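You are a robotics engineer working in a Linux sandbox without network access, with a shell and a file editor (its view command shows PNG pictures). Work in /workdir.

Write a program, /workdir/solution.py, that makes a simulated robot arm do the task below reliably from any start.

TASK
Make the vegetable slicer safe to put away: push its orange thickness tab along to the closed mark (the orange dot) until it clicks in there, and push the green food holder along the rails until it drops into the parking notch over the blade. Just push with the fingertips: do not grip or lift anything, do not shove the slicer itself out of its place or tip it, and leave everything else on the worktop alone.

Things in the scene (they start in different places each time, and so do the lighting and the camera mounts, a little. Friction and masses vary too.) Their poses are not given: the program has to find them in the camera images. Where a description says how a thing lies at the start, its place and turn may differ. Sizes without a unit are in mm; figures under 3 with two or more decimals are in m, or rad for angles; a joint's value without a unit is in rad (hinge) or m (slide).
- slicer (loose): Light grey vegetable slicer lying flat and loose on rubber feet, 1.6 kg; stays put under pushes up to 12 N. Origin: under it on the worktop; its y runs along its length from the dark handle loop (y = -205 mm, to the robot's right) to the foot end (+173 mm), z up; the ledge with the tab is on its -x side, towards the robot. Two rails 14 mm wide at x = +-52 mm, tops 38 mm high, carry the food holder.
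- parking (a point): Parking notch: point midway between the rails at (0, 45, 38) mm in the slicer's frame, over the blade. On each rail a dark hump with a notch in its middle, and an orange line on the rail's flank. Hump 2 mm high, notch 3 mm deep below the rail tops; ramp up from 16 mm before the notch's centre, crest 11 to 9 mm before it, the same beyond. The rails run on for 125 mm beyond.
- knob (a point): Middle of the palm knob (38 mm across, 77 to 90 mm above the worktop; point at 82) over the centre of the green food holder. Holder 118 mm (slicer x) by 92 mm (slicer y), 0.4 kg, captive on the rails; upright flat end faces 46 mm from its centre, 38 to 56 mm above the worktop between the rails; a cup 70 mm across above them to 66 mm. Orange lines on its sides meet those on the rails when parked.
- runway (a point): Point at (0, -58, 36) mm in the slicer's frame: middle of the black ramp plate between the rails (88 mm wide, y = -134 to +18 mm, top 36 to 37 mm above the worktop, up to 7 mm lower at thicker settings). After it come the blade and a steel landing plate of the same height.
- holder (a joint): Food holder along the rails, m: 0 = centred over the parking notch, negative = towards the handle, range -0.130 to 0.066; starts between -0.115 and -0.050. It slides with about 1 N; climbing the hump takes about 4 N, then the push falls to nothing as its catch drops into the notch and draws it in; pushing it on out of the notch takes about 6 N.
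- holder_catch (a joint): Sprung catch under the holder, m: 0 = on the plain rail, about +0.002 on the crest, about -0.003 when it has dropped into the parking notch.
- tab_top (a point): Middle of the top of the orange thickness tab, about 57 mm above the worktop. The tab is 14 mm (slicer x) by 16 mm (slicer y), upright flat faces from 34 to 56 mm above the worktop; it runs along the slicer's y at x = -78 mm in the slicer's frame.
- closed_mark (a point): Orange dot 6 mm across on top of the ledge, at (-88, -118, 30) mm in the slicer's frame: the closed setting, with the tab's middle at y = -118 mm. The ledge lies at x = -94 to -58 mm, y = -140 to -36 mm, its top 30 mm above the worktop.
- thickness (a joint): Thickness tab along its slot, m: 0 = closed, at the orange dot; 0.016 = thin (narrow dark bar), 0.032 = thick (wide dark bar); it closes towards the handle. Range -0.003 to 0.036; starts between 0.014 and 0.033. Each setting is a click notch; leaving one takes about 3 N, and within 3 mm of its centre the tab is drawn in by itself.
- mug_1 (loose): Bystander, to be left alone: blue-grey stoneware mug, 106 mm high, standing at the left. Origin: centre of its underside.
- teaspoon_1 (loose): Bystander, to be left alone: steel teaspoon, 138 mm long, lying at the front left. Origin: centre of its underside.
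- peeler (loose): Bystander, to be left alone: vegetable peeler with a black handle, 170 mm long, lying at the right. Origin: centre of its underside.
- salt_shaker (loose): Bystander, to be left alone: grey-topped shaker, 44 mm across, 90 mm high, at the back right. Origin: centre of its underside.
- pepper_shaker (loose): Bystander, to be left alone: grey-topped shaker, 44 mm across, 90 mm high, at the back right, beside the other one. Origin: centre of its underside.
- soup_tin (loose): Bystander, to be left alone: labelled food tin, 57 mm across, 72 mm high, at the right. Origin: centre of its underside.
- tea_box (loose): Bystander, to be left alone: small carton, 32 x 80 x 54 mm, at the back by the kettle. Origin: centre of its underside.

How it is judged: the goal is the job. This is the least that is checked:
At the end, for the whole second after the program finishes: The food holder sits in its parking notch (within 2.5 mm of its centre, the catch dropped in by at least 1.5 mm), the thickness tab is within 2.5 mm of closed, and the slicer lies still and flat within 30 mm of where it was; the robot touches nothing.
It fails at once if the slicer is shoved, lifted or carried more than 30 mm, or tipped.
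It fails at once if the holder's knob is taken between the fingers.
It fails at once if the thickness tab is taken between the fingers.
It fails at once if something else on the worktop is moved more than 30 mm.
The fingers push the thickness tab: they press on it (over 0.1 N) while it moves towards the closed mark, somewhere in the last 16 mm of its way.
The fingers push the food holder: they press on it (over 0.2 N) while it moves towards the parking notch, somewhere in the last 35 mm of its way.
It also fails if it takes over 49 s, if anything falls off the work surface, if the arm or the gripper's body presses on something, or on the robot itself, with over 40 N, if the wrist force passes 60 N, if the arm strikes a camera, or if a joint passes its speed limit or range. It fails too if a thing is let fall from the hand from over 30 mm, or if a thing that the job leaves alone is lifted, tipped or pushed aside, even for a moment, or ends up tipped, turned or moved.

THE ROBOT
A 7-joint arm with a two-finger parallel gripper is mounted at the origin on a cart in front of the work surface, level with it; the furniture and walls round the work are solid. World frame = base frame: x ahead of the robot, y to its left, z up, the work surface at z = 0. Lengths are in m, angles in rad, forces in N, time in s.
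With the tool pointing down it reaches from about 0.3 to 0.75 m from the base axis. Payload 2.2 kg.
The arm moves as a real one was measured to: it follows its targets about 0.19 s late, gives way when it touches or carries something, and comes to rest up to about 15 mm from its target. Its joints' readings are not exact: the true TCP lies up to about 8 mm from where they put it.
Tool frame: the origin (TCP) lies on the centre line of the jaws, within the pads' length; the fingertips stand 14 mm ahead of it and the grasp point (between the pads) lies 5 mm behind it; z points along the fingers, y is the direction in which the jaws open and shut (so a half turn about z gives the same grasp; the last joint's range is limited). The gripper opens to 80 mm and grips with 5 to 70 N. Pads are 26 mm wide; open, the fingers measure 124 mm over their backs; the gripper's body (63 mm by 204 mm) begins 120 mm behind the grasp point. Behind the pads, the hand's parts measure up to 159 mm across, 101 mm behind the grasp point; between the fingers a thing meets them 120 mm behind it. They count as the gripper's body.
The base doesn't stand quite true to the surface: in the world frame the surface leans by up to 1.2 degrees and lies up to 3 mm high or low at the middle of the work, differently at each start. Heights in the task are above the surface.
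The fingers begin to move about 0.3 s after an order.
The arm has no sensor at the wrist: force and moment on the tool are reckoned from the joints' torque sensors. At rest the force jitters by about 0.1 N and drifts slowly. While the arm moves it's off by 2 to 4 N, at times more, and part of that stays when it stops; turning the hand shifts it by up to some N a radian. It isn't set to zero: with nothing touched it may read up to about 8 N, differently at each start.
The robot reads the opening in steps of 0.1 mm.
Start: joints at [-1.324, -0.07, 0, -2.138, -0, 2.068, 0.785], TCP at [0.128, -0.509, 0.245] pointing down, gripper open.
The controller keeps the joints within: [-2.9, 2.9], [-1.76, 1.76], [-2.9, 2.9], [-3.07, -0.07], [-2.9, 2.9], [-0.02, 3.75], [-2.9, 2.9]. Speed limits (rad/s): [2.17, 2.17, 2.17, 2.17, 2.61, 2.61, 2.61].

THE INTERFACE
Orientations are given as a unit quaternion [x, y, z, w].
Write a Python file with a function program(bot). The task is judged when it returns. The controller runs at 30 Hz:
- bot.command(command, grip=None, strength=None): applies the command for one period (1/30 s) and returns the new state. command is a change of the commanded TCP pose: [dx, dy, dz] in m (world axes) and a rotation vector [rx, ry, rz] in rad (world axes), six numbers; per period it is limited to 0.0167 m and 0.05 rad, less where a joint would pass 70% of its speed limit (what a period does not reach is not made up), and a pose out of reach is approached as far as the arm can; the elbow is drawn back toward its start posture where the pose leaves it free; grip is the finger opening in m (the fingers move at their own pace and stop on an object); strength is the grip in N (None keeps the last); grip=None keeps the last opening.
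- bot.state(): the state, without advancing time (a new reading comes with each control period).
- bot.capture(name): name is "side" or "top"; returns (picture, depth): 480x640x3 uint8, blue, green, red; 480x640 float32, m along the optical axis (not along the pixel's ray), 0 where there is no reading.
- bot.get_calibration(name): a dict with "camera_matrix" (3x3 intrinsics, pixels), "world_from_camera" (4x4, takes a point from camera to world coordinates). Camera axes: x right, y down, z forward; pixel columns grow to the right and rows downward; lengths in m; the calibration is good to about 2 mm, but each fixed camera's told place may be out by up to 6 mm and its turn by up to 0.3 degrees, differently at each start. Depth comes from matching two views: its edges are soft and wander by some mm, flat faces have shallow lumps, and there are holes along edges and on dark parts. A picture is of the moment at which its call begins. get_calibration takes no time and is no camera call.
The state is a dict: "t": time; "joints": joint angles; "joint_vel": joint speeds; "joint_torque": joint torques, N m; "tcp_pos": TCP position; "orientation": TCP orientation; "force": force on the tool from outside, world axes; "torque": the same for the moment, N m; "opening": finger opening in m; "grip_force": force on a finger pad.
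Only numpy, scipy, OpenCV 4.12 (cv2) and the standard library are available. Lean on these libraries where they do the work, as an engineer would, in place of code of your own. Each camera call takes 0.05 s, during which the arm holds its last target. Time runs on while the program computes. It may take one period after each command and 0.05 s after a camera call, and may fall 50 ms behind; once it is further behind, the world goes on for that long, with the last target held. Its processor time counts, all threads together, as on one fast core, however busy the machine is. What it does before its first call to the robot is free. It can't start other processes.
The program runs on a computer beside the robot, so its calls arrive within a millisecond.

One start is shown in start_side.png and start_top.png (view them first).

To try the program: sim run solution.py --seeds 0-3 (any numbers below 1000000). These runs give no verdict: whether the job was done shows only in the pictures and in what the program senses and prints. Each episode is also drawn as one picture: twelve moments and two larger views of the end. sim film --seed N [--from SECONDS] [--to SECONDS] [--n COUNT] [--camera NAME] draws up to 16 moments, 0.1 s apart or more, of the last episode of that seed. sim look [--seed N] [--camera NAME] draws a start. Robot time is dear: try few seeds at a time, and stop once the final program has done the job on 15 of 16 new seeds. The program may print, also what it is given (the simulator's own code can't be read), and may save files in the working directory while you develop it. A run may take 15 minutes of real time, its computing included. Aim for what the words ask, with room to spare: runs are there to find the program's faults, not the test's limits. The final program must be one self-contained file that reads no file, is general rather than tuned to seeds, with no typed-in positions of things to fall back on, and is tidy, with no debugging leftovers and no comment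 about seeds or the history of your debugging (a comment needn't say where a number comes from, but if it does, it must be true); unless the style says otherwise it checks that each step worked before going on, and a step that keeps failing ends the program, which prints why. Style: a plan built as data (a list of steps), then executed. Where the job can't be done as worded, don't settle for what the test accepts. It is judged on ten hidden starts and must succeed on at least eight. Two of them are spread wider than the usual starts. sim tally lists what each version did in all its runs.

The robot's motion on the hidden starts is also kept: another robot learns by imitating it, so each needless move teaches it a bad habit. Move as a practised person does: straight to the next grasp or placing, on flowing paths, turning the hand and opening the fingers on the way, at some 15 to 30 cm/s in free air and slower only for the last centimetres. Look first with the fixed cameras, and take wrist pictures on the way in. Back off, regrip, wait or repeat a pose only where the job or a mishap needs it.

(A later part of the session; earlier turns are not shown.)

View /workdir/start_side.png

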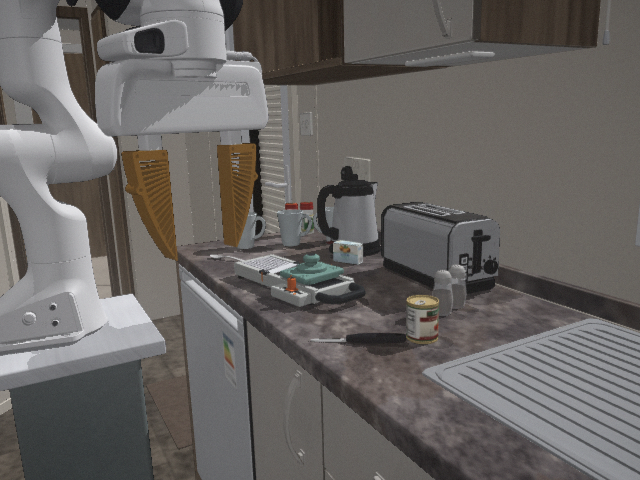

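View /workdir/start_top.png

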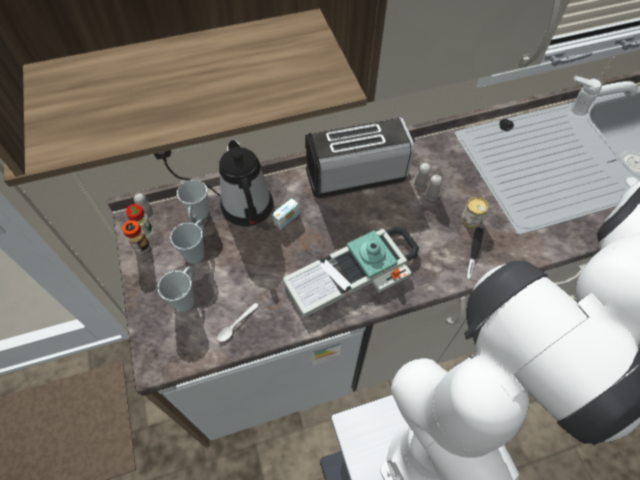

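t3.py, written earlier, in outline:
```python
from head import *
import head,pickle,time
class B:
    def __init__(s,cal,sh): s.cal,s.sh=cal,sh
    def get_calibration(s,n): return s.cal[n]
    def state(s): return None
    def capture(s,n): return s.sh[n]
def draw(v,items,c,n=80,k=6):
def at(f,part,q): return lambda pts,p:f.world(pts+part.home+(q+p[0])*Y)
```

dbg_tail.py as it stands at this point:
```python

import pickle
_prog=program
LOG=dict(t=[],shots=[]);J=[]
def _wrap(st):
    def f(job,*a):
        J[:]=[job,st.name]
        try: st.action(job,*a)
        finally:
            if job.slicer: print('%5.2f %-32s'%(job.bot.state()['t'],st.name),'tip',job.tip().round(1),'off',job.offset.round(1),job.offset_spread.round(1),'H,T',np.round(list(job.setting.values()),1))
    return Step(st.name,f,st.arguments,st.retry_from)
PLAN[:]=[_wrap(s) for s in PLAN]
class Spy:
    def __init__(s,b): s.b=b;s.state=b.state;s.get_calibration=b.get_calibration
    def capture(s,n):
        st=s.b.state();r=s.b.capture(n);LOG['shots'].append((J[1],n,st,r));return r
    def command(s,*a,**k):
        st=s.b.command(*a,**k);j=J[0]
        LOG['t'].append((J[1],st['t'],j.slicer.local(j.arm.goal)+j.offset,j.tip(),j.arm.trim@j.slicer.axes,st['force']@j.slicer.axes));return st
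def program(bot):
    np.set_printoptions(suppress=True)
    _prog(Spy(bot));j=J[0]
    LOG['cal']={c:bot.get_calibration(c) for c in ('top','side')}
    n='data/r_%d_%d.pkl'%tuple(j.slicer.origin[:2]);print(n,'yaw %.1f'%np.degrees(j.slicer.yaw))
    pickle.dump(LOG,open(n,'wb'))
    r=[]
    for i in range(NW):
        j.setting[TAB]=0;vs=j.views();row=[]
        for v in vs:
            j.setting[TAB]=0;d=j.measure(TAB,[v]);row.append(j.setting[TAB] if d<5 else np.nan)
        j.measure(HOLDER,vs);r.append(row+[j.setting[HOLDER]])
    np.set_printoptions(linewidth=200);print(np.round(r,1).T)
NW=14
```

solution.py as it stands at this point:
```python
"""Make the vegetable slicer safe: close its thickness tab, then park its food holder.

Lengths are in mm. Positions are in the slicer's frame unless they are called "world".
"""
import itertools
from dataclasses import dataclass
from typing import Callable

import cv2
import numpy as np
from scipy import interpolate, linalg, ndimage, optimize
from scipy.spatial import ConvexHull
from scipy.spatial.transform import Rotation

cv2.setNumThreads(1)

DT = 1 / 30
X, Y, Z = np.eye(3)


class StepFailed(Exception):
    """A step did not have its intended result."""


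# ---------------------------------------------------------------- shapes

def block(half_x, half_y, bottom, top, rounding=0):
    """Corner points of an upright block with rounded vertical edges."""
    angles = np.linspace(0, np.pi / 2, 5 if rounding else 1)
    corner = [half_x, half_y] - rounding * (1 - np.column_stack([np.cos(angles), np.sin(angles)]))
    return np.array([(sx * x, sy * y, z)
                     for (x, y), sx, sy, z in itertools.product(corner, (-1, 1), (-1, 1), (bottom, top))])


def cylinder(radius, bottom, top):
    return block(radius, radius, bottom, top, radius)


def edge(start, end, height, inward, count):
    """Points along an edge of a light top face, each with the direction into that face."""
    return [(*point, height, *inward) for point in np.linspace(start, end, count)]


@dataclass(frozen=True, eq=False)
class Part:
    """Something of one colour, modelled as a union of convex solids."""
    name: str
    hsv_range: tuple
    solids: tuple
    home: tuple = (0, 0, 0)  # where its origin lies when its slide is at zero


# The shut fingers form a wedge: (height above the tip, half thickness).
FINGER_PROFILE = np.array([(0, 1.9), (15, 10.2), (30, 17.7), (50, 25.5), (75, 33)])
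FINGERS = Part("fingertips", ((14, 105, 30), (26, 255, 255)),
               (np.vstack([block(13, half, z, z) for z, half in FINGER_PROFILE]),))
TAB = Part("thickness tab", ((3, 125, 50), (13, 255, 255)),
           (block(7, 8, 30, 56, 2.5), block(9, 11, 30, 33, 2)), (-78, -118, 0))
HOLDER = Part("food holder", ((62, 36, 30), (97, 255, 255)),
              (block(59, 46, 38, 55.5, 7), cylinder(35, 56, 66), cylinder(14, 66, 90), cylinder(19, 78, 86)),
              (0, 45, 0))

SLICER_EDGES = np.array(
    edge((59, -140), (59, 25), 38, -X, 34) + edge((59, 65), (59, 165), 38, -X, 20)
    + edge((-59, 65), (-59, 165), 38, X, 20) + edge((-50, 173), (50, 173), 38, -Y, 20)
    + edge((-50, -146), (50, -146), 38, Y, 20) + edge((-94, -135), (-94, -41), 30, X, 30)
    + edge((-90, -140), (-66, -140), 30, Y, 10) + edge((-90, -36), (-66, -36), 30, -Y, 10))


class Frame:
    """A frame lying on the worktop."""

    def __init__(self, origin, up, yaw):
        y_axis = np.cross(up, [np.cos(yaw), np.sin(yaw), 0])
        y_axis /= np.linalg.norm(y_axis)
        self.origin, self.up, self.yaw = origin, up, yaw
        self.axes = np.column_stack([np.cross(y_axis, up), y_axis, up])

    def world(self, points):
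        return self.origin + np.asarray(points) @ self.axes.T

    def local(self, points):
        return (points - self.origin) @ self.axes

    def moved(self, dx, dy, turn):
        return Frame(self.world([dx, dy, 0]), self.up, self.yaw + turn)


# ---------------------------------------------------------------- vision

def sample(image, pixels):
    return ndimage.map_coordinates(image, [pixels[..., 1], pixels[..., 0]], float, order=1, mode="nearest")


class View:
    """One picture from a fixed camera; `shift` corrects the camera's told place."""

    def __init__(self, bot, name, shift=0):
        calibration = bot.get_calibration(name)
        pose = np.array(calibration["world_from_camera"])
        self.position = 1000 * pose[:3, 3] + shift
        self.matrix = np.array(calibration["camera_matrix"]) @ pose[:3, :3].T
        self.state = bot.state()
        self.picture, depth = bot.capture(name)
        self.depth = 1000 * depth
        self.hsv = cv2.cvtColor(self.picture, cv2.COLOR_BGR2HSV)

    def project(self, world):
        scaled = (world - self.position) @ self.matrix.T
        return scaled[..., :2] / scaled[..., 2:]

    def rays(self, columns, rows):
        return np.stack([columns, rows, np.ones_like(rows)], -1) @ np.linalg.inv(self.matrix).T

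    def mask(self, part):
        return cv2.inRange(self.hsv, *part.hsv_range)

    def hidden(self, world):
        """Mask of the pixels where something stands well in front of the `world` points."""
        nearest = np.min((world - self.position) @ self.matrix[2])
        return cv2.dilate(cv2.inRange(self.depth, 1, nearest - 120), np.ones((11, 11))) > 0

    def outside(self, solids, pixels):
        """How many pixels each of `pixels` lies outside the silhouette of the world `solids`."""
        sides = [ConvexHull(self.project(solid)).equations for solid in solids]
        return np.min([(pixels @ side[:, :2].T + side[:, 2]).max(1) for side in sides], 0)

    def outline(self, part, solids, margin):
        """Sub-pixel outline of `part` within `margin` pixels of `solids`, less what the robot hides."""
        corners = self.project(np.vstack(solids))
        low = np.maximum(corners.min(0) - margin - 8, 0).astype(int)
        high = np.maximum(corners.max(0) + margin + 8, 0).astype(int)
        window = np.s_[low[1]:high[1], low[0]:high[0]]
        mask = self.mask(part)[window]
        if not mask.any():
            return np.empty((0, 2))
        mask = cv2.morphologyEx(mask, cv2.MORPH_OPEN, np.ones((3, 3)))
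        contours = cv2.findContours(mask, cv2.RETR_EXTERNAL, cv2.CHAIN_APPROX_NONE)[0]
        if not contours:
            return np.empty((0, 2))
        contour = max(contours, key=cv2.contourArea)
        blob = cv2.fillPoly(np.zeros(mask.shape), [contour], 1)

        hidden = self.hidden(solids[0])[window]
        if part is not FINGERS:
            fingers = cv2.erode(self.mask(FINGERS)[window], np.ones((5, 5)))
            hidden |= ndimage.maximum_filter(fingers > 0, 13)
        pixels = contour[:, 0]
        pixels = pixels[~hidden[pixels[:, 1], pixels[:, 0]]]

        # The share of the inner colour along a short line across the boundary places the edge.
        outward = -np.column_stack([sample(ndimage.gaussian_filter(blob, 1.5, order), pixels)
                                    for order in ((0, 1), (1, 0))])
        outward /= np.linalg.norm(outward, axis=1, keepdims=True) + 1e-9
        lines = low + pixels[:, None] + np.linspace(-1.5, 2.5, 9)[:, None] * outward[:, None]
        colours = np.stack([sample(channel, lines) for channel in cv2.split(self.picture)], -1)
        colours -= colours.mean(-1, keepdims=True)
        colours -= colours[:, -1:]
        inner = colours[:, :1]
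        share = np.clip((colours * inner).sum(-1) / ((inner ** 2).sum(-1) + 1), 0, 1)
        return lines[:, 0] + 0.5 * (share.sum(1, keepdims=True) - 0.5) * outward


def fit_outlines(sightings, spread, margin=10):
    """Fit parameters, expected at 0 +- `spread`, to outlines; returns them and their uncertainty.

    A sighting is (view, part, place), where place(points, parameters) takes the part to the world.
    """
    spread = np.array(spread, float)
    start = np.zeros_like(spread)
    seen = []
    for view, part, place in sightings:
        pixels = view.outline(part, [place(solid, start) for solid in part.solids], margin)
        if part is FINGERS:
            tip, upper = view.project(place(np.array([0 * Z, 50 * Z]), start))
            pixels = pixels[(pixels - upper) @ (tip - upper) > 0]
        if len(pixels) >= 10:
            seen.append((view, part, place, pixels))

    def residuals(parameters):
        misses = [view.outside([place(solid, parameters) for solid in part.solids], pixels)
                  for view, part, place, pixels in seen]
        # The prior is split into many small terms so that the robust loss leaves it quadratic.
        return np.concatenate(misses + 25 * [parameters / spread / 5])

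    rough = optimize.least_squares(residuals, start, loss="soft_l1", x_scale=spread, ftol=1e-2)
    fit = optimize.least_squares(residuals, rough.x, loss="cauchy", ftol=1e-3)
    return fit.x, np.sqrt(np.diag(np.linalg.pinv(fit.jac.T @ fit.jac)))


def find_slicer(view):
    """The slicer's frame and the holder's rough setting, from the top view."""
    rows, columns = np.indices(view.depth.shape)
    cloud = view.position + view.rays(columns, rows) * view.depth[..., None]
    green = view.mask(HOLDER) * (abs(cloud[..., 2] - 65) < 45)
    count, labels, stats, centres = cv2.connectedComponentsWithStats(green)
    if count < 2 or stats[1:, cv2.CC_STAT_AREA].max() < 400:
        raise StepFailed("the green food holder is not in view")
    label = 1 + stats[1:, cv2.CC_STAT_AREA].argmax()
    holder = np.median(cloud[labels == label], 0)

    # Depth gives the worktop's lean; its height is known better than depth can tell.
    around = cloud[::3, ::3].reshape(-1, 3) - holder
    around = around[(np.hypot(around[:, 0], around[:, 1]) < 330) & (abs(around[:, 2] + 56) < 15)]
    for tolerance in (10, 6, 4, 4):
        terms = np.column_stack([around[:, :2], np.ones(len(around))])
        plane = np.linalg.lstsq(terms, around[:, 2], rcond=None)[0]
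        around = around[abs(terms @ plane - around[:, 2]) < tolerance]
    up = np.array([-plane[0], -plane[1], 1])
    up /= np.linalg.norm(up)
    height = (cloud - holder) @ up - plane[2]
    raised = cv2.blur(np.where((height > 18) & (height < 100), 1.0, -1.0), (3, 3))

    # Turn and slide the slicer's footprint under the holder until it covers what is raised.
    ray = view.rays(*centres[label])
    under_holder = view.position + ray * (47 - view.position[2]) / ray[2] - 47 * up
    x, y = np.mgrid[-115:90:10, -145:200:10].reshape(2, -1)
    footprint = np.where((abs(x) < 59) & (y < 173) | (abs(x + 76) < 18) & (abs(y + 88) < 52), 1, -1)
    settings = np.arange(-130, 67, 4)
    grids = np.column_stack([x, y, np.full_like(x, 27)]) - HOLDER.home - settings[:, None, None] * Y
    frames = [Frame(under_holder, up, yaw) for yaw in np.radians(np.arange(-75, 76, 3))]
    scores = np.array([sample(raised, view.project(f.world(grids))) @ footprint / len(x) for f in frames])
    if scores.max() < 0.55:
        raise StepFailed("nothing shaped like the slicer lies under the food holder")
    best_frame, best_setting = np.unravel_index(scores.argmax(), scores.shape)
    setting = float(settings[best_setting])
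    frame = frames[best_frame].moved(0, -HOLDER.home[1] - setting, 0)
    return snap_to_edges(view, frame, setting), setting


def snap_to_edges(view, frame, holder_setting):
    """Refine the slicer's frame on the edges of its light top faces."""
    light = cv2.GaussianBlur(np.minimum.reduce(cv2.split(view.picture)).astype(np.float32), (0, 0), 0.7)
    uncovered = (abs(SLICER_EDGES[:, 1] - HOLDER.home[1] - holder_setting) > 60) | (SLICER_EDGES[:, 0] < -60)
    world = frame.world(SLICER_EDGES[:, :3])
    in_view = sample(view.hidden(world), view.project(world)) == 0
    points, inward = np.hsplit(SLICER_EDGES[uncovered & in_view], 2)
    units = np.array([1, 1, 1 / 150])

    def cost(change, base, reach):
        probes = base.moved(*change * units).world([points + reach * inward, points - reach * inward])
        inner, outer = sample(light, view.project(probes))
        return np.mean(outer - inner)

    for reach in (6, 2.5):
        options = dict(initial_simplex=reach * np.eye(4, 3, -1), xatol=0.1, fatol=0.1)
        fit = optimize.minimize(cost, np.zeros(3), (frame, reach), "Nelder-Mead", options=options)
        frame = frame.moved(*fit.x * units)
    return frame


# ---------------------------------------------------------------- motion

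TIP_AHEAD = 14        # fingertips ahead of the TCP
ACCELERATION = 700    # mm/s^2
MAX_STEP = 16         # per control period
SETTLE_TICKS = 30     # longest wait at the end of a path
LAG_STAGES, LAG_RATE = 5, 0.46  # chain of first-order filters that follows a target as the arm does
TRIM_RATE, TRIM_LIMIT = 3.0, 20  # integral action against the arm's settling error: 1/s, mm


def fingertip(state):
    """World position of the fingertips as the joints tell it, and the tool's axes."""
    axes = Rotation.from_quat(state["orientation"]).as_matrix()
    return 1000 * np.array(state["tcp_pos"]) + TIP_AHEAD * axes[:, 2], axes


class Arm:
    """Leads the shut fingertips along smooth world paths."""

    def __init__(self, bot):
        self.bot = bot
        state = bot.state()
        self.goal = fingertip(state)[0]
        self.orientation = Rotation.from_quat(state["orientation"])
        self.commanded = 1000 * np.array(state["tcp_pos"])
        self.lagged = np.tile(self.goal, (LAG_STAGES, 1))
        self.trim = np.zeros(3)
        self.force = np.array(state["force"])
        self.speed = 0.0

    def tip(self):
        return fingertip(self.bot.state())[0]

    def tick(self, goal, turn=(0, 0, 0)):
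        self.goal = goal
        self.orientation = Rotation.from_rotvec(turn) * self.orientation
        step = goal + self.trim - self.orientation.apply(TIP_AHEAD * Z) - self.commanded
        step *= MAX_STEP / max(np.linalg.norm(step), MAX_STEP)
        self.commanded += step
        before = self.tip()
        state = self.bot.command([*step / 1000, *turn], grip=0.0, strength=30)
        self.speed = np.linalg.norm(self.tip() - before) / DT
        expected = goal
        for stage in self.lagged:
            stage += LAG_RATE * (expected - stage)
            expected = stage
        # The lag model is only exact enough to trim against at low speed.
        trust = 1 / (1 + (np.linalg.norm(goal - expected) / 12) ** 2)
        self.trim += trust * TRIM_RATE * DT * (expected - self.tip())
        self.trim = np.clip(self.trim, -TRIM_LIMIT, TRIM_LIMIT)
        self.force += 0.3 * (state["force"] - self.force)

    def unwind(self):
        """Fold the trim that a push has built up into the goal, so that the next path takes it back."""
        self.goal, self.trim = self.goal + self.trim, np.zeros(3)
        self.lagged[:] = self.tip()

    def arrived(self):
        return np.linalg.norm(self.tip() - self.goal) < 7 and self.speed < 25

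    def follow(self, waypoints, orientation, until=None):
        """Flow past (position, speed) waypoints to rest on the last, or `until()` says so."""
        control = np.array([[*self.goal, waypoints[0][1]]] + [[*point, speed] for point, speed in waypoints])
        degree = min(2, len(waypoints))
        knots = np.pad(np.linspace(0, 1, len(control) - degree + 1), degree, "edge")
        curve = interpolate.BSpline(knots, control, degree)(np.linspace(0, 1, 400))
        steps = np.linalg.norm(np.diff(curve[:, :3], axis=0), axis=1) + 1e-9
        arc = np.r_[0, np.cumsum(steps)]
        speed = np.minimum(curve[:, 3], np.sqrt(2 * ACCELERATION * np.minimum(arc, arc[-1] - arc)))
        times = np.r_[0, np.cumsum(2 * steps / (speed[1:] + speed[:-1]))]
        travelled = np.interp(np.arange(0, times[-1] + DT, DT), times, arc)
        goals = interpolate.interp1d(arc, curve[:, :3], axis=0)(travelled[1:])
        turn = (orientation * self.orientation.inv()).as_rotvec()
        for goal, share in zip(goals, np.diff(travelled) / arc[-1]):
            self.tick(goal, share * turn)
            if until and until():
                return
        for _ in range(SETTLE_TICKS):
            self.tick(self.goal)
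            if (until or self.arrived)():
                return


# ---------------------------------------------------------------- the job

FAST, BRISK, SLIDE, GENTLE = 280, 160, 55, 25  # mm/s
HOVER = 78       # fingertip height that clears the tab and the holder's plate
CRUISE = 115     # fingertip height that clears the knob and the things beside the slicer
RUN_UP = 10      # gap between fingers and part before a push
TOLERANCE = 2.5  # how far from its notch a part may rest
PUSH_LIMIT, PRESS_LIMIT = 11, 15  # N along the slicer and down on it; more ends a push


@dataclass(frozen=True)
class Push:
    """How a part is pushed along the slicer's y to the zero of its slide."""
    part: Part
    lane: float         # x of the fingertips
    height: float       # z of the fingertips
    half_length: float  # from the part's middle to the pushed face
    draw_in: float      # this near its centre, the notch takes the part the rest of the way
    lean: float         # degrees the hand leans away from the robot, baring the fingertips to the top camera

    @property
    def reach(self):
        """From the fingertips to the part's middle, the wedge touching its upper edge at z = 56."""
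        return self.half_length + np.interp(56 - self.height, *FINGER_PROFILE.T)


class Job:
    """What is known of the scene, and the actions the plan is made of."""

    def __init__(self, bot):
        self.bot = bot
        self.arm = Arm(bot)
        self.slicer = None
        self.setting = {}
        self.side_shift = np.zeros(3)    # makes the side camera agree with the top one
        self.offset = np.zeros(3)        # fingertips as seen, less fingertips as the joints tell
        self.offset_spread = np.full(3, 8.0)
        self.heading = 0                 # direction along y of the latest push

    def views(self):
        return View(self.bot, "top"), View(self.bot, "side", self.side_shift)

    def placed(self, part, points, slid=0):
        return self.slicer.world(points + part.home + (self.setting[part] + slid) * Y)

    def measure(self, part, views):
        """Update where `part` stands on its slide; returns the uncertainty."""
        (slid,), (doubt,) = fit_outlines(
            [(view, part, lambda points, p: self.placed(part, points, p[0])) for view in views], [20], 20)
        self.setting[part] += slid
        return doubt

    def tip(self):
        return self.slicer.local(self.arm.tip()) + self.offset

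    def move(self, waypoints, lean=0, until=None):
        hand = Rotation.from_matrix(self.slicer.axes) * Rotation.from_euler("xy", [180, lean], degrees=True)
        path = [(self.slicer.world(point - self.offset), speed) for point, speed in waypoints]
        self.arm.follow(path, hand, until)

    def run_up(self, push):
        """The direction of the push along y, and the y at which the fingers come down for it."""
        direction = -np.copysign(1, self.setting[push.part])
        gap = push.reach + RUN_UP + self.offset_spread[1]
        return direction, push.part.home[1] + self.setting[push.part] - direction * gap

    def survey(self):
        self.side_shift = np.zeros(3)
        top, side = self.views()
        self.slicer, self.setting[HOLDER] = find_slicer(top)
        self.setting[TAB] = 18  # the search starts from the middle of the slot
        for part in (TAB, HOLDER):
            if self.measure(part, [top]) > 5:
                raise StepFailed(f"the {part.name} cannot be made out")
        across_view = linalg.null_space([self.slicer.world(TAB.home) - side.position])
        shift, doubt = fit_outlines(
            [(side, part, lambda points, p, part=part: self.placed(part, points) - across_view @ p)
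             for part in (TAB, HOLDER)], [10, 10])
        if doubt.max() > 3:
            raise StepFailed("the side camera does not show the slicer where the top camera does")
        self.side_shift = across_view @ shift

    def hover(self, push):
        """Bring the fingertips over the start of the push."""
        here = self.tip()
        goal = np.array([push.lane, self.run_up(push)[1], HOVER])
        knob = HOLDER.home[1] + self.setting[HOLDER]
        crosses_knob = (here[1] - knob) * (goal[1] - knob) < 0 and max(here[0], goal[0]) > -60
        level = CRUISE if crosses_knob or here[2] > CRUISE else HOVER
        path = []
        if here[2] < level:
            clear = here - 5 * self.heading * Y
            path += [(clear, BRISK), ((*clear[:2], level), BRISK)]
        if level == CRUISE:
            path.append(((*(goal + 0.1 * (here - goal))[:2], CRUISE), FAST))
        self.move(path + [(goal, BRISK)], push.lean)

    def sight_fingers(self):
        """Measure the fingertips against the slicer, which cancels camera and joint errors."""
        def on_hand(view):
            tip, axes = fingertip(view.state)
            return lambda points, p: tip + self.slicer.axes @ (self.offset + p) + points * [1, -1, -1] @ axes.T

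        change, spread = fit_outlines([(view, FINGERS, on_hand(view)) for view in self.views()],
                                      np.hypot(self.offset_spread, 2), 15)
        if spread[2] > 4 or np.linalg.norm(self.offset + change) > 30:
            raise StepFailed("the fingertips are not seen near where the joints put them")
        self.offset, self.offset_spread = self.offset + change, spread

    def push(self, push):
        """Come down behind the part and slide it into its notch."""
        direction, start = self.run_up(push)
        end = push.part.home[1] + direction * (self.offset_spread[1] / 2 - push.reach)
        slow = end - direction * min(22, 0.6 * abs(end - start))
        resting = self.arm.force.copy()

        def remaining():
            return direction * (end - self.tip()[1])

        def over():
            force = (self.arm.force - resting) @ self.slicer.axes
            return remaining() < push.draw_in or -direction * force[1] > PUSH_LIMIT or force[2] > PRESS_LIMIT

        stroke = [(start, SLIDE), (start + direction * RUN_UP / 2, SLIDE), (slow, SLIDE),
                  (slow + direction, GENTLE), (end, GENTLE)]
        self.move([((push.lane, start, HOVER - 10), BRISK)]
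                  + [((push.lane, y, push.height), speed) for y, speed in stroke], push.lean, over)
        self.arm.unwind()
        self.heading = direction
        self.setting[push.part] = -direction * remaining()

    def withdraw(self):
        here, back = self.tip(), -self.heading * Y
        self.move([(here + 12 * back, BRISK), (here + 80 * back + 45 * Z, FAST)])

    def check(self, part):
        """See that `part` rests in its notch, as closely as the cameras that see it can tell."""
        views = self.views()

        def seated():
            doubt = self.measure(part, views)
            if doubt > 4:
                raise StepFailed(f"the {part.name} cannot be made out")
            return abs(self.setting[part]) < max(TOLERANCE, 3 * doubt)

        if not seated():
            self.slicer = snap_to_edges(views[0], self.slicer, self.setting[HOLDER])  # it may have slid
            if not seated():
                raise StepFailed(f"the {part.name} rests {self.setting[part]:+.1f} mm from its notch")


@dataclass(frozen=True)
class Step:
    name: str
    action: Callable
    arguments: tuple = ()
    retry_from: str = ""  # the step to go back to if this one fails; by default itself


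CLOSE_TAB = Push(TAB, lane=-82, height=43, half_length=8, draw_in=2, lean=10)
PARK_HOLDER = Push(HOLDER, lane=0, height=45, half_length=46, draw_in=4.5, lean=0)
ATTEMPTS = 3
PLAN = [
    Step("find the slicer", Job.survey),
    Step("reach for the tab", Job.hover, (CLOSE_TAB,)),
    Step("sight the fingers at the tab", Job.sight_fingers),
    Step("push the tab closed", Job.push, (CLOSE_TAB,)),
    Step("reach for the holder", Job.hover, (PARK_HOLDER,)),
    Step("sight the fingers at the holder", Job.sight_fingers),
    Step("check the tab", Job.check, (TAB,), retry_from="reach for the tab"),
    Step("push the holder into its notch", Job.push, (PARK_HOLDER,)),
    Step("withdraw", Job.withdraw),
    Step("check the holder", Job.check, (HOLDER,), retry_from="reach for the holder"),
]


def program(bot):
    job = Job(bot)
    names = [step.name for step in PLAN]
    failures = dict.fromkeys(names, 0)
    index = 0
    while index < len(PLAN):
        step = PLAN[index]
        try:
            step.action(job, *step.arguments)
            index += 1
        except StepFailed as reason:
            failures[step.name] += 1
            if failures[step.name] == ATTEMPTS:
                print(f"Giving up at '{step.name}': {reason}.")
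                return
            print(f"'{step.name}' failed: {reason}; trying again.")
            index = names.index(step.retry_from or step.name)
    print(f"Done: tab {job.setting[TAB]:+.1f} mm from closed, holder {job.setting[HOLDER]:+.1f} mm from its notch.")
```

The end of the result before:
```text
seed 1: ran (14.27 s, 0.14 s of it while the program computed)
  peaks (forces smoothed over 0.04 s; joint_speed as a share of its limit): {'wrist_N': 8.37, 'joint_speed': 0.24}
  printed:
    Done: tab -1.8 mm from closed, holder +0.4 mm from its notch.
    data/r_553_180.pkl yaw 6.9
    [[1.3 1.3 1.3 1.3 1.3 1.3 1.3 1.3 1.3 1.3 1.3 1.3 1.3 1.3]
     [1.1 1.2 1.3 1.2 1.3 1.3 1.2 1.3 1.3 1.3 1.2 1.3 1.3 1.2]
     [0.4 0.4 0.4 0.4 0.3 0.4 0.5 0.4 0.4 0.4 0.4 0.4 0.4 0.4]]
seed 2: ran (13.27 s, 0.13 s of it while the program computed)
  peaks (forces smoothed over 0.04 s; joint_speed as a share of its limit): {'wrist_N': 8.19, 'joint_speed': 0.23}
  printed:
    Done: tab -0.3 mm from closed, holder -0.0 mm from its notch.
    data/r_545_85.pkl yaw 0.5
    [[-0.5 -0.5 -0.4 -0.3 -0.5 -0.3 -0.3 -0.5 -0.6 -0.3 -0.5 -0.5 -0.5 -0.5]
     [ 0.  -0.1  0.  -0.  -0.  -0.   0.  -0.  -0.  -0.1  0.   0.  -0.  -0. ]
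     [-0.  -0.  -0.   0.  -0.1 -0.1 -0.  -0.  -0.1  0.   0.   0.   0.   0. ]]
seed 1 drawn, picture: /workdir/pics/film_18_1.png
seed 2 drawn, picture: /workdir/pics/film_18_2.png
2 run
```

```bash
cd /workdir; python3 - <<'E'
from t3 import *
D=pickle.load(open('data/r_553_180.pkl','rb'));S=D['shots']
b=B(D['cal'],dict(top=S[0][3],side=S[1][3]));v,f,q,tb,sh=setup(b)
rows=[]
for c,w in (('top',v),('side',View(b,'side',sh))):
    ims=[s[3][0] for s in S if s[1]==c and s[0][:4] in('find','chec')]
    u,vv=w.project(f.world([-70,-110,35])).astype(int)
    r=[cv2.resize(i[vv-22:vv+22,u-28:u+28],None,fx=10,fy=10,interpolation=0) for i in ims[:3]];rows.append(np.hstack(r))
    if c=='top':
        u,vv=w.project(f.world([0,150,38])).astype(int)
        g=[i[vv-28:vv+28,u-25:u+25,1].astype('f4') for i in ims[:3]]
        print([cv2.findTransformECC(g[0],x,np.eye(2,3,dtype='f4'),cv2.MOTION_TRANSLATION)[1][:,2]*2.7 for x in g[1:]])
cv2.imwrite('v.png',np.vstack(rows))
E
sed -i 's/        j.setting\[TAB\]=0;vs=/        [bot.command(np.zeros(6)) for _ in range(1+i%3)]\n&/' dbg_tail.py; cat solution.py dbg_tail.py > dbg.py; sim run dbg.py --seeds 1 | grep -v ' tip '
```

View /workdir/v.png

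```text
[553.6 180.3   0.3] 6.9 -94.2 [0.4] 22.8 [0.8] [-12.1   7.3   4.8] [0.5 0.4] 0.112 0.023
[array([-0.,  0.], dtype=float32), array([-0.4,  0.1], dtype=float32)]
seed 1: ran (15.17 s, 0.14 s of it while the program computed)
  peaks (forces smoothed over 0.04 s; joint_speed as a share of its limit): {'wrist_N': 8.37, 'joint_speed': 0.24}
  printed:
    Done: tab -1.8 mm from closed, holder +0.4 mm from its notch.
    data/r_553_180.pkl yaw 6.9
    [[1.3 1.3 1.3 1.3 1.3 1.3 1.3 1.3 1.3 1.3 1.3 1.3 1.3 1.3]
     [1.2 1.3 1.3 1.2 1.3 1.3 1.2 1.3 1.2 1.1 1.2 1.2 1.3 1.2]
     [0.4 0.4 0.3 0.4 0.4 0.4 0.4 0.4 0.4 0.4 0.4 0.4 0.4 0.4]]
seed 1 drawn, picture: /workdir/pics/film_19_1.png
1 run
```

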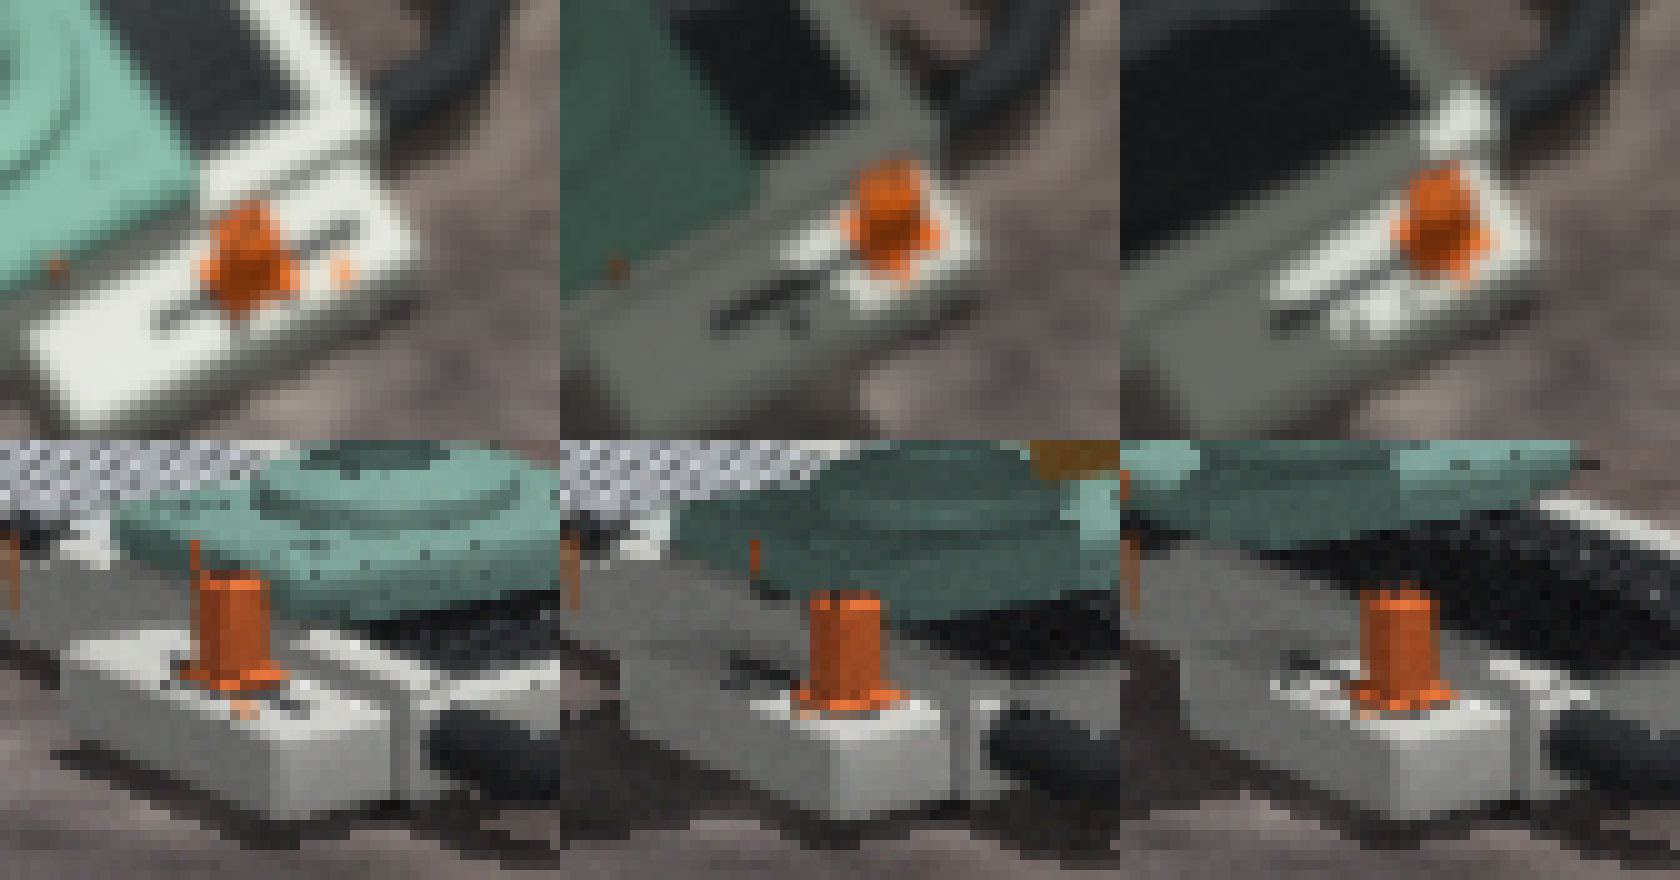

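```bash
cd /workdir; sed -i 's/        \[bot.command(np.zeros(6)) for _ in range(1+i%3)\]/        [find_slicer(View(bot,"top")),sum(range(40000*i))]/' dbg_tail.py; sed -i 's/\[find_slicer(View(bot,"top")),sum(range(40000\*i))\]/sum(range(12000000+170000*i))/' dbg_tail.py; cat solution.py dbg_tail.py > dbg.py; sim run dbg.py --seeds 0-1 | grep -v ' tip '
```

```text
seed 0: ran (14.41 s, 1.91 s of it while the program computed)
  peaks (forces smoothed over 0.04 s; joint_speed as a share of its limit): {'wrist_N': 8.44, 'joint_speed': 0.18}
  printed:
    Done: tab -1.5 mm from closed, holder -0.6 mm from its notch.
    data/r_543_-73.pkl yaw -2.8
    [[ nan  nan  nan  nan  nan  nan  nan  nan  nan  nan  nan  nan  nan  nan]
     [-1.6 -1.5 -1.5 -1.5 -1.5 -1.5 -1.5 -1.5 -1.5 -1.5 -1.5 -1.5 -1.5 -1.5]
     [-0.6 -0.7 -0.6 -0.6 -0.6 -0.6 -0.6 -0.6 -0.6 -0.6 -0.7 -0.7 -0.7 -0.6]]
seed 1: ran (16.09 s, 1.96 s of it while the program computed)
  peaks (forces smoothed over 0.04 s; joint_speed as a share of its limit): {'wrist_N': 8.37, 'joint_speed': 0.24}
  printed:
    Done: tab -1.8 mm from closed, holder +0.4 mm from its notch.
    data/r_553_180.pkl yaw 6.9
    [[1.3 1.3 1.3 1.3 1.3 1.3 1.3 1.3 1.3 1.3 1.3 1.3 1.3 1.3]
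     [1.3 1.2 1.2 1.3 1.2 1.3 1.2 1.2 1.3 1.2 1.2 1.3 1.2 1.2]
     [0.3 0.4 0.4 0.4 0.4 0.4 0.4 0.4 0.4 0.4 0.3 0.4 0.4 0.4]]
seed 0 drawn, picture: /workdir/pics/film_21_0.png
seed 1 drawn, picture: /workdir/pics/film_21_1.png
2 run
```

```bash
cd /workdir; sed -i 's/max(TOLERANCE, 3 \* doubt)/TOLERANCE + 1.5 * doubt/; s/TRIM_LIMIT = 3.0, 20/TRIM_LIMIT = 3.0, 30/; s/PRESS_LIMIT = 11, 15/PRESS_LIMIT = 12, 15/; s/draw_in=2,/draw_in=2.5,/; s/height=45,/height=45.5,/' tail.py
cat head.py tail.py > solution.py
sed -i 's/^NW=14/NW=1/; /sum(range(/d' dbg_tail.py
cat > short.py <<'E'

import dataclasses
_n=set()
def _short(job,p):
    if p.part not in _n: _n.add(p.part);p=dataclasses.replace(p,draw_in=20 if p.part is TAB else 35)
    Job.push(job,p)
PLAN[:]=[dataclasses.replace(s,action=_short) if s.action is Job.push else s for s in PLAN]
E
cat solution.py short.py dbg_tail.py > dbg.py; sim run dbg.py --seeds 7
```

```text
seed 7: ran (20.92 s, 0.12 s of it while the program computed)
  peaks (forces smoothed over 0.04 s; joint_speed as a share of its limit): {'wrist_N': 7.84, 'joint_speed': 0.25}
  printed:
     0.22 find the slicer                  tip [-412.  -662.2  246.2] off [0. 0. 0.] [8. 8. 8.] H,T [-95.1  32.8]
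     3.88 reach for the tab                tip [-82.1 -52.4  77.2] off [0. 0. 0.] [8. 8. 8.] H,T [-95.1  32.8]
     3.98 sight the fingers at the tab     tip [-81.1 -48.   73.8] off [-0.7  4.8 -3.7] [0.4 0.5 0.8] H,T [-95.1  32.8]
     5.18 push the tab closed              tip [-77.8 -82.1  40.2] off [-0.7  4.8 -3.7] [0.4 0.5 0.8] H,T [-95.1  19.1]
     6.52 reach for the holder             tip [  -6.7 -114.7   79.3] off [-0.7  4.8 -3.7] [0.4 0.5 0.8] H,T [-95.1  19.1]
     6.62 sight the fingers at the holder  tip [  -4.7 -113.6   76.9] off [-0.2  5.  -4.9] [0.5 0.6 0.7] H,T [-95.1  19.1]
     6.72 check the tab                    tip [  -1.9 -113.    76.2] off [-0.2  5.  -4.9] [0.5 0.6 0.7] H,T [-95.1  10. ]
    'check the tab' failed: the thickness tab rests +10.0 mm from its notch; trying again.
     8.18 reach for the tab                tip [-80.7 -81.6  78.4] off [-0.2  5.  -4.9] [0.5 0.6 0.7] H,T [-95.1  10. ]
     8.28 sight the fingers at the tab     tip [-83.  -81.8  79.5] off [-0.6  4.3 -4.5] [0.4 0.5 0.7] H,T [-95.1  10. ]
     9.68 push the tab closed              tip [-82.5 -99.2  44.6] off [-0.6  4.3 -4.5] [0.4 0.5 0.7] H,T [-95.1   1.9]
    10.98 reach for the holder             tip [  -6.2 -112.1   78.3] off [-0.6  4.3 -4.5] [0.4 0.5 0.7] H,T [-95.1   1.9]
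    11.08 sight the fingers at the holder  tip [  -4.3 -111.2   76.5] off [-0.2  5.2 -5.2] [0.5 0.7 0.7] H,T [-95.1   1.9]
    11.18 check the tab                    tip [  -2.9 -111.5   76.1] off [-0.2  5.2 -5.2] [0.5 0.7 0.7] H,T [-95.1  -0.7]
    13.12 push the holder into its notch   tip [  2.1 -41.8  47.6] off [-0.2  5.2 -5.2] [0.5 0.7 0.7] H,T [-33.4  -0.7]
    14.52 withdraw                         tip [   2.3 -120.9   89.2] off [-0.2  5.2 -5.2] [0.5 0.7 0.7] H,T [-33.4  -0.7]
    14.62 check the holder                 tip [  -0.6 -120.2   89.6] off [-0.2  5.2 -5.2] [0.5 0.7 0.7] H,T [-25.9  -0.7]
    'check the holder' failed: the food holder rests -25.9 mm from its notch; trying again.
    16.08 reach for the holder             tip [  1.2 -46.7  77.7] off [-0.2  5.2 -5.2] [0.5 0.7 0.7] H,T [-25.9  -0.7]
    16.18 sight the fingers at the holder  tip [  1.9 -46.5  76.4] off [-0.9  5.1 -5.4] [0.5 0.8 0.8] H,T [-25.9  -0.7]
    16.28 check the tab                    tip [  2.6 -46.4  75.9] off [-0.9  5.1 -5.4] [0.5 0.8 0.8] H,T [-25.9   0.7]
    18.02 push the holder into its notch   tip [  1.6 -10.2  45.5] off [-0.9  5.1 -5.4] [0.5 0.8 0.8] H,T [-1.9  0.7]
    19.42 withdraw                         tip [  0.3 -88.9  87.6] off [-0.9  5.1 -5.4] [0.5 0.8 0.8] H,T [-1.9  0.7]
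    19.52 check the holder                 tip [ -0.5 -88.4  88.1] off [-0.9  5.1 -5.4] [0.5 0.8 0.8] H,T [1.  0.7]
    Done: tab +0.7 mm from closed, holder +1.0 mm from its notch.
    data/r_543_158.pkl yaw 0.1
    [[0.6]
     [1.1]
     [1. ]]
seed 7 drawn, picture: /workdir/pics/film_22_7.png
1 run
```

```bash
cd /workdir; sed -n '1,70p' solution.py; sed -n '/- motion/,$p' solution.py; awk 'length>115' solution.py
```

```bash
cd /workdir; sim run solution.py --seeds 100-107
```

```text
"""Make the vegetable slicer safe: close its thickness tab, then park its food holder.

Lengths are in mm. Positions are in the slicer's frame unless they are called "world".
"""
import itertools
from dataclasses import dataclass
from typing import Callable

import cv2
import numpy as np
from scipy import interpolate, linalg, ndimage, optimize
from scipy.spatial import ConvexHull
from scipy.spatial.transform import Rotation

cv2.setNumThreads(1)

DT = 1 / 30
X, Y, Z = np.eye(3)


class StepFailed(Exception):
    """A step did not have its intended result."""


# ---------------------------------------------------------------- shapes

def block(half_x, half_y, bottom, top, rounding=0):
    """Corner points of an upright block with rounded vertical edges."""
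    angles = np.linspace(0, np.pi / 2, 5 if rounding else 1)
    corner = [half_x, half_y] - rounding * (1 - np.column_stack([np.cos(angles), np.sin(angles)]))
    return np.array([(sx * x, sy * y, z)
                     for (x, y), sx, sy, z in itertools.product(corner, (-1, 1), (-1, 1), (bottom, top))])


def cylinder(radius, bottom, top):
    return block(radius, radius, bottom, top, radius)


def edge(start, end, height, inward, count):
    """Points along an edge of a light top face, each with the direction into that face."""
    return [(*point, height, *inward) for point in np.linspace(start, end, count)]


@dataclass(frozen=True, eq=False)
class Part:
    """Something of one colour, modelled as a union of convex solids."""
    name: str
    hsv_range: tuple
    solids: tuple
    home: tuple = (0, 0, 0)  # where its origin lies when its slide is at zero


# The shut fingers form a wedge: (height above the tip, half thickness).
FINGER_PROFILE = np.array([(0, 1.9), (15, 10.2), (30, 17.7), (50, 25.5), (75, 33)])
FINGERS = Part("fingertips", ((14, 105, 30), (26, 255, 255)),
               (np.vstack([block(13, half, z, z) for z, half in FINGER_PROFILE]),))
TAB = Part("thickness tab", ((3, 125, 50), (13, 255, 255)),
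           (block(7, 8, 30, 56, 2.5), block(9, 11, 30, 33, 2)), (-78, -118, 0))
HOLDER = Part("food holder", ((62, 36, 30), (97, 255, 255)),
              (block(59, 46, 38, 55.5, 7), cylinder(35, 56, 66), cylinder(14, 66, 90), cylinder(19, 78, 86)),
              (0, 45, 0))

SLICER_EDGES = np.array(
    edge((59, -140), (59, 25), 38, -X, 34) + edge((59, 65), (59, 165), 38, -X, 20)
    + edge((-59, 65), (-59, 165), 38, X, 20) + edge((-50, 173), (50, 173), 38, -Y, 20)
    + edge((-50, -146), (50, -146), 38, Y, 20) + edge((-94, -135), (-94, -41), 30, X, 30)
    + edge((-90, -140), (-66, -140), 30, Y, 10) + edge((-90, -36), (-66, -36), 30, -Y, 10))


class Frame:
# ---------------------------------------------------------------- motion

TIP_AHEAD = 14        # fingertips ahead of the TCP
ACCELERATION = 700    # mm/s^2
MAX_STEP = 16         # per control period
SETTLE_TICKS = 30     # longest wait at the end of a path
LAG_STAGES, LAG_RATE = 5, 0.46  # chain of first-order filters that follows a target as the arm does
TRIM_RATE, TRIM_LIMIT = 3.0, 30  # integral action against the arm's settling error: 1/s, mm


def fingertip(state):
    """World position of the fingertips as the joints tell it, and the tool's axes."""
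    axes = Rotation.from_quat(state["orientation"]).as_matrix()
    return 1000 * np.array(state["tcp_pos"]) + TIP_AHEAD * axes[:, 2], axes


class Arm:
    """Leads the shut fingertips along smooth world paths."""

    def __init__(self, bot):
        self.bot = bot
        state = bot.state()
        self.goal = fingertip(state)[0]
        self.orientation = Rotation.from_quat(state["orientation"])
        self.commanded = 1000 * np.array(state["tcp_pos"])
        self.lagged = np.tile(self.goal, (LAG_STAGES, 1))
        self.trim = np.zeros(3)
        self.force = np.array(state["force"])
        self.speed = 0.0

    def tip(self):
        return fingertip(self.bot.state())[0]

    def tick(self, goal, turn=(0, 0, 0)):
        self.goal = goal
        self.orientation = Rotation.from_rotvec(turn) * self.orientation
        step = goal + self.trim - self.orientation.apply(TIP_AHEAD * Z) - self.commanded
        step *= MAX_STEP / max(np.linalg.norm(step), MAX_STEP)
        self.commanded += step
        before = self.tip()
        state = self.bot.command([*step / 1000, *turn], grip=0.0, strength=30)
        self.speed = np.linalg.norm(self.tip() - before) / DT
        expected = goal
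        for stage in self.lagged:
            stage += LAG_RATE * (expected - stage)
            expected = stage
        # The lag model is only exact enough to trim against at low speed.
        trust = 1 / (1 + (np.linalg.norm(goal - expected) / 12) ** 2)
        self.trim += trust * TRIM_RATE * DT * (expected - self.tip())
        self.trim = np.clip(self.trim, -TRIM_LIMIT, TRIM_LIMIT)
        self.force += 0.3 * (state["force"] - self.force)

    def unwind(self):
        """Fold the trim that a push has built up into the goal, so that the next path takes it back."""
        self.goal, self.trim = self.goal + self.trim, np.zeros(3)
        self.lagged[:] = self.tip()

    def arrived(self):
        return np.linalg.norm(self.tip() - self.goal) < 7 and self.speed < 25

    def follow(self, waypoints, orientation, until=None):
        """Flow past (position, speed) waypoints to rest on the last, or `until()` says so."""
        control = np.array([[*self.goal, waypoints[0][1]]] + [[*point, speed] for point, speed in waypoints])
        degree = min(2, len(waypoints))
        knots = np.pad(np.linspace(0, 1, len(control) - degree + 1), degree, "edge")
        curve = interpolate.BSpline(knots, control, degree)(np.linspace(0, 1, 400))
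        steps = np.linalg.norm(np.diff(curve[:, :3], axis=0), axis=1) + 1e-9
        arc = np.r_[0, np.cumsum(steps)]
        speed = np.minimum(curve[:, 3], np.sqrt(2 * ACCELERATION * np.minimum(arc, arc[-1] - arc)))
        times = np.r_[0, np.cumsum(2 * steps / (speed[1:] + speed[:-1]))]
        travelled = np.interp(np.arange(0, times[-1] + DT, DT), times, arc)
        goals = interpolate.interp1d(arc, curve[:, :3], axis=0)(travelled[1:])
        turn = (orientation * self.orientation.inv()).as_rotvec()
        for goal, share in zip(goals, np.diff(travelled) / arc[-1]):
            self.tick(goal, share * turn)
            if until and until():
                return
        for _ in range(SETTLE_TICKS):
            self.tick(self.goal)
            if (until or self.arrived)():
                return


# ---------------------------------------------------------------- the job

FAST, BRISK, SLIDE, GENTLE = 280, 160, 55, 25  # mm/s
HOVER = 78       # fingertip height that clears the tab and the holder's plate
CRUISE = 115     # fingertip height that clears the knob and the things beside the slicer
RUN_UP = 10      # gap between fingers and part before a push
TOLERANCE = 2.5  # how far from its notch a part may rest
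PUSH_LIMIT, PRESS_LIMIT = 12, 15  # N along the slicer and down on it; more ends a push


@dataclass(frozen=True)
class Push:
    """How a part is pushed along the slicer's y to the zero of its slide."""
    part: Part
    lane: float         # x of the fingertips
    height: float       # z of the fingertips
    half_length: float  # from the part's middle to the pushed face
    draw_in: float      # this near its centre, the notch takes the part the rest of the way
    lean: float         # degrees the hand leans away from the robot, baring the fingertips to the top camera

    @property
    def reach(self):
        """From the fingertips to the part's middle, the wedge touching its upper edge at z = 56."""
        return self.half_length + np.interp(56 - self.height, *FINGER_PROFILE.T)


class Job:
    """What is known of the scene, and the actions the plan is made of."""

    def __init__(self, bot):
        self.bot = bot
        self.arm = Arm(bot)
        self.slicer = None
        self.setting = {}
        self.side_shift = np.zeros(3)    # makes the side camera agree with the top one
        self.offset = np.zeros(3)        # fingertips as seen, less fingertips as the joints tell
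        self.offset_spread = np.full(3, 8.0)
        self.heading = 0                 # direction along y of the latest push

    def views(self):
        return View(self.bot, "top"), View(self.bot, "side", self.side_shift)

    def placed(self, part, points, slid=0):
        return self.slicer.world(points + part.home + (self.setting[part] + slid) * Y)

    def measure(self, part, views):
        """Update where `part` stands on its slide; returns the uncertainty."""
        (slid,), (doubt,) = fit_outlines(
            [(view, part, lambda points, p: self.placed(part, points, p[0])) for view in views], [20], 20)
        self.setting[part] += slid
        return doubt

    def tip(self):
        return self.slicer.local(self.arm.tip()) + self.offset

    def move(self, waypoints, lean=0, until=None):
        hand = Rotation.from_matrix(self.slicer.axes) * Rotation.from_euler("xy", [180, lean], degrees=True)
        path = [(self.slicer.world(point - self.offset), speed) for point, speed in waypoints]
        self.arm.follow(path, hand, until)

    def run_up(self, push):
        """The direction of the push along y, and the y at which the fingers come down for it."""
        direction = -np.copysign(1, self.setting[push.part])
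        gap = push.reach + RUN_UP + self.offset_spread[1]
        return direction, push.part.home[1] + self.setting[push.part] - direction * gap

    def survey(self):
        self.side_shift = np.zeros(3)
        top, side = self.views()
        self.slicer, self.setting[HOLDER] = find_slicer(top)
        self.setting[TAB] = 18  # the search starts from the middle of the slot
        for part in (TAB, HOLDER):
            if self.measure(part, [top]) > 5:
                raise StepFailed(f"the {part.name} cannot be made out")
        across_view = linalg.null_space([self.slicer.world(TAB.home) - side.position])
        shift, doubt = fit_outlines(
            [(side, part, lambda points, p, part=part: self.placed(part, points) - across_view @ p)
             for part in (TAB, HOLDER)], [10, 10])
        if doubt.max() > 3:
            raise StepFailed("the side camera does not show the slicer where the top camera does")
        self.side_shift = across_view @ shift

    def hover(self, push):
        """Bring the fingertips over the start of the push."""
        here = self.tip()
        goal = np.array([push.lane, self.run_up(push)[1], HOVER])
        knob = HOLDER.home[1] + self.setting[HOLDER]
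        crosses_knob = (here[1] - knob) * (goal[1] - knob) < 0 and max(here[0], goal[0]) > -60
        level = CRUISE if crosses_knob or here[2] > CRUISE else HOVER
        path = []
        if here[2] < level:
            clear = here - 5 * self.heading * Y
            path += [(clear, BRISK), ((*clear[:2], level), BRISK)]
        if level == CRUISE:
            path.append(((*(goal + 0.1 * (here - goal))[:2], CRUISE), FAST))
        self.move(path + [(goal, BRISK)], push.lean)

    def sight_fingers(self):
        """Measure the fingertips against the slicer, which cancels camera and joint errors."""
        def on_hand(view):
            tip, axes = fingertip(view.state)
            return lambda points, p: tip + self.slicer.axes @ (self.offset + p) + points * [1, -1, -1] @ axes.T

        change, spread = fit_outlines([(view, FINGERS, on_hand(view)) for view in self.views()],
                                      np.hypot(self.offset_spread, 2), 15)
        if spread[2] > 4 or np.linalg.norm(self.offset + change) > 30:
            raise StepFailed("the fingertips are not seen near where the joints put them")
        self.offset, self.offset_spread = self.offset + change, spread

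    def push(self, push):
        """Come down behind the part and slide it into its notch."""
        direction, start = self.run_up(push)
        end = push.part.home[1] + direction * (self.offset_spread[1] / 2 - push.reach)
        slow = end - direction * min(22, 0.6 * abs(end - start))
        resting = self.arm.force.copy()

        def remaining():
            return direction * (end - self.tip()[1])

        def over():
            force = (self.arm.force - resting) @ self.slicer.axes
            return remaining() < push.draw_in or -direction * force[1] > PUSH_LIMIT or force[2] > PRESS_LIMIT

        stroke = [(start, SLIDE), (start + direction * RUN_UP / 2, SLIDE), (slow, SLIDE),
                  (slow + direction, GENTLE), (end, GENTLE)]
        self.move([((push.lane, start, HOVER - 10), BRISK)]
                  + [((push.lane, y, push.height), speed) for y, speed in stroke], push.lean, over)
        self.arm.unwind()
        self.heading = direction
        self.setting[push.part] = -direction * remaining()

    def withdraw(self):
        here, back = self.tip(), -self.heading * Y
        self.move([(here + 12 * back, BRISK), (here + 80 * back + 45 * Z, FAST)])

    def check(self, part):
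        """See that `part` rests in its notch, as closely as the cameras that see it can tell."""
        views = self.views()

        def seated():
            doubt = self.measure(part, views)
            if doubt > 4:
                raise StepFailed(f"the {part.name} cannot be made out")
            return abs(self.setting[part]) < TOLERANCE + 1.5 * doubt

        if not seated():
            self.slicer = snap_to_edges(views[0], self.slicer, self.setting[HOLDER])  # it may have slid
            if not seated():
                raise StepFailed(f"the {part.name} rests {self.setting[part]:+.1f} mm from its notch")


@dataclass(frozen=True)
class Step:
    name: str
    action: Callable
    arguments: tuple = ()
    retry_from: str = ""  # the step to go back to if this one fails; by default itself


CLOSE_TAB = Push(TAB, lane=-82, height=43, half_length=8, draw_in=2.5, lean=10)
PARK_HOLDER = Push(HOLDER, lane=0, height=45.5, half_length=46, draw_in=4.5, lean=0)
ATTEMPTS = 3
PLAN = [
    Step("find the slicer", Job.survey),
    Step("reach for the tab", Job.hover, (CLOSE_TAB,)),
    Step("sight the fingers at the tab", Job.sight_fingers),
    Step("push the tab closed", Job.push, (CLOSE_TAB,)),
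    Step("reach for the holder", Job.hover, (PARK_HOLDER,)),
    Step("sight the fingers at the holder", Job.sight_fingers),
    Step("check the tab", Job.check, (TAB,), retry_from="reach for the tab"),
    Step("push the holder into its notch", Job.push, (PARK_HOLDER,)),
    Step("withdraw", Job.withdraw),
    Step("check the holder", Job.check, (HOLDER,), retry_from="reach for the holder"),
]


def program(bot):
    job = Job(bot)
    names = [step.name for step in PLAN]
    failures = dict.fromkeys(names, 0)
    index = 0
    while index < len(PLAN):
        step = PLAN[index]
        try:
            step.action(job, *step.arguments)
            index += 1
        except StepFailed as reason:
            failures[step.name] += 1
            if failures[step.name] == ATTEMPTS:
                print(f"Giving up at '{step.name}': {reason}.")
                return
            print(f"'{step.name}' failed: {reason}; trying again.")
            index = names.index(step.retry_from or step.name)
    print(f"Done: tab {job.setting[TAB]:+.1f} mm from closed, holder {job.setting[HOLDER]:+.1f} mm from its notch.")
    print(f"Done: tab {job.setting[TAB]:+.1f} mm from closed, holder {job.setting[HOLDER]:+.1f} mm from its notch.")
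```

```text
seed 100: ran (11.57 s, 0.13 s of it while the program computed)
  peaks (forces smoothed over 0.04 s; joint_speed as a share of its limit): {'wrist_N': 8.12, 'joint_speed': 0.21}
  printed:
    Done: tab +1.4 mm from closed, holder +1.1 mm from its notch.
seed 101: ran (12.02 s, 0.15 s of it while the program computed)
  peaks (forces smoothed over 0.04 s; joint_speed as a share of its limit): {'wrist_N': 8.48, 'joint_speed': 0.25}
  printed:
    Done: tab +0.4 mm from closed, holder -0.1 mm from its notch.
seed 102: ran (11.56 s, 0.12 s of it while the program computed)
  peaks (forces smoothed over 0.04 s; joint_speed as a share of its limit): {'wrist_N': 8.18, 'joint_speed': 0.22}
  printed:
    Done: tab +0.1 mm from closed, holder +0.0 mm from its notch.
seed 103: ran (11.16 s, 0.12 s of it while the program computed)
  peaks (forces smoothed over 0.04 s; joint_speed as a share of its limit): {'wrist_N': 8.22, 'joint_speed': 0.22}
  printed:
    Done: tab +0.1 mm from closed, holder -0.2 mm from its notch.
seed 104: ran (12.79 s, 0.12 s of it while the program computed)
  peaks (forces smoothed over 0.04 s; joint_speed as a share of its limit): {'wrist_N': 7.82, 'joint_speed': 0.24}
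  printed:
    Done: tab +1.7 mm from closed, holder +0.3 mm from its notch.
seed 105: ran (12.47 s, 0.14 s of it while the program computed)
  peaks (forces smoothed over 0.04 s; joint_speed as a share of its limit): {'wrist_N': 8.2, 'joint_speed': 0.25}
  printed:
    Done: tab -2.4 mm from closed, holder +0.6 mm from its notch.
seed 106: ran (11.02 s, 0.12 s of it while the program computed)
  peaks (forces smoothed over 0.04 s; joint_speed as a share of its limit): {'wrist_N': 7.99, 'joint_speed': 0.23}
  printed:
    Done: tab +0.3 mm from closed, holder +0.1 mm from its notch.
seed 107: ran (11.36 s, 0.12 s of it while the program computed)
  peaks (forces smoothed over 0.04 s; joint_speed as a share of its limit): {'wrist_N': 8.27, 'joint_speed': 0.23}
  printed:
    Done: tab +0.4 mm from closed, holder -0.2 mm from its notch.
seed 100 drawn, picture: /workdir/pics/film_30_100.png
seed 101 drawn, picture: /workdir/pics/film_30_101.png
seed 102 drawn, picture: /workdir/pics/film_30_102.png
seed 103 drawn, picture: /workdir/pics/film_30_103.png
seed 104 drawn, picture: /workdir/pics/film_30_104.png
seed 105 drawn, picture: /workdir/pics/film_30_105.png
seed 106 drawn, picture: /workdir/pics/film_30_106.png
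seed 107 drawn, picture: /workdir/pics/film_30_107.png
8 run
```

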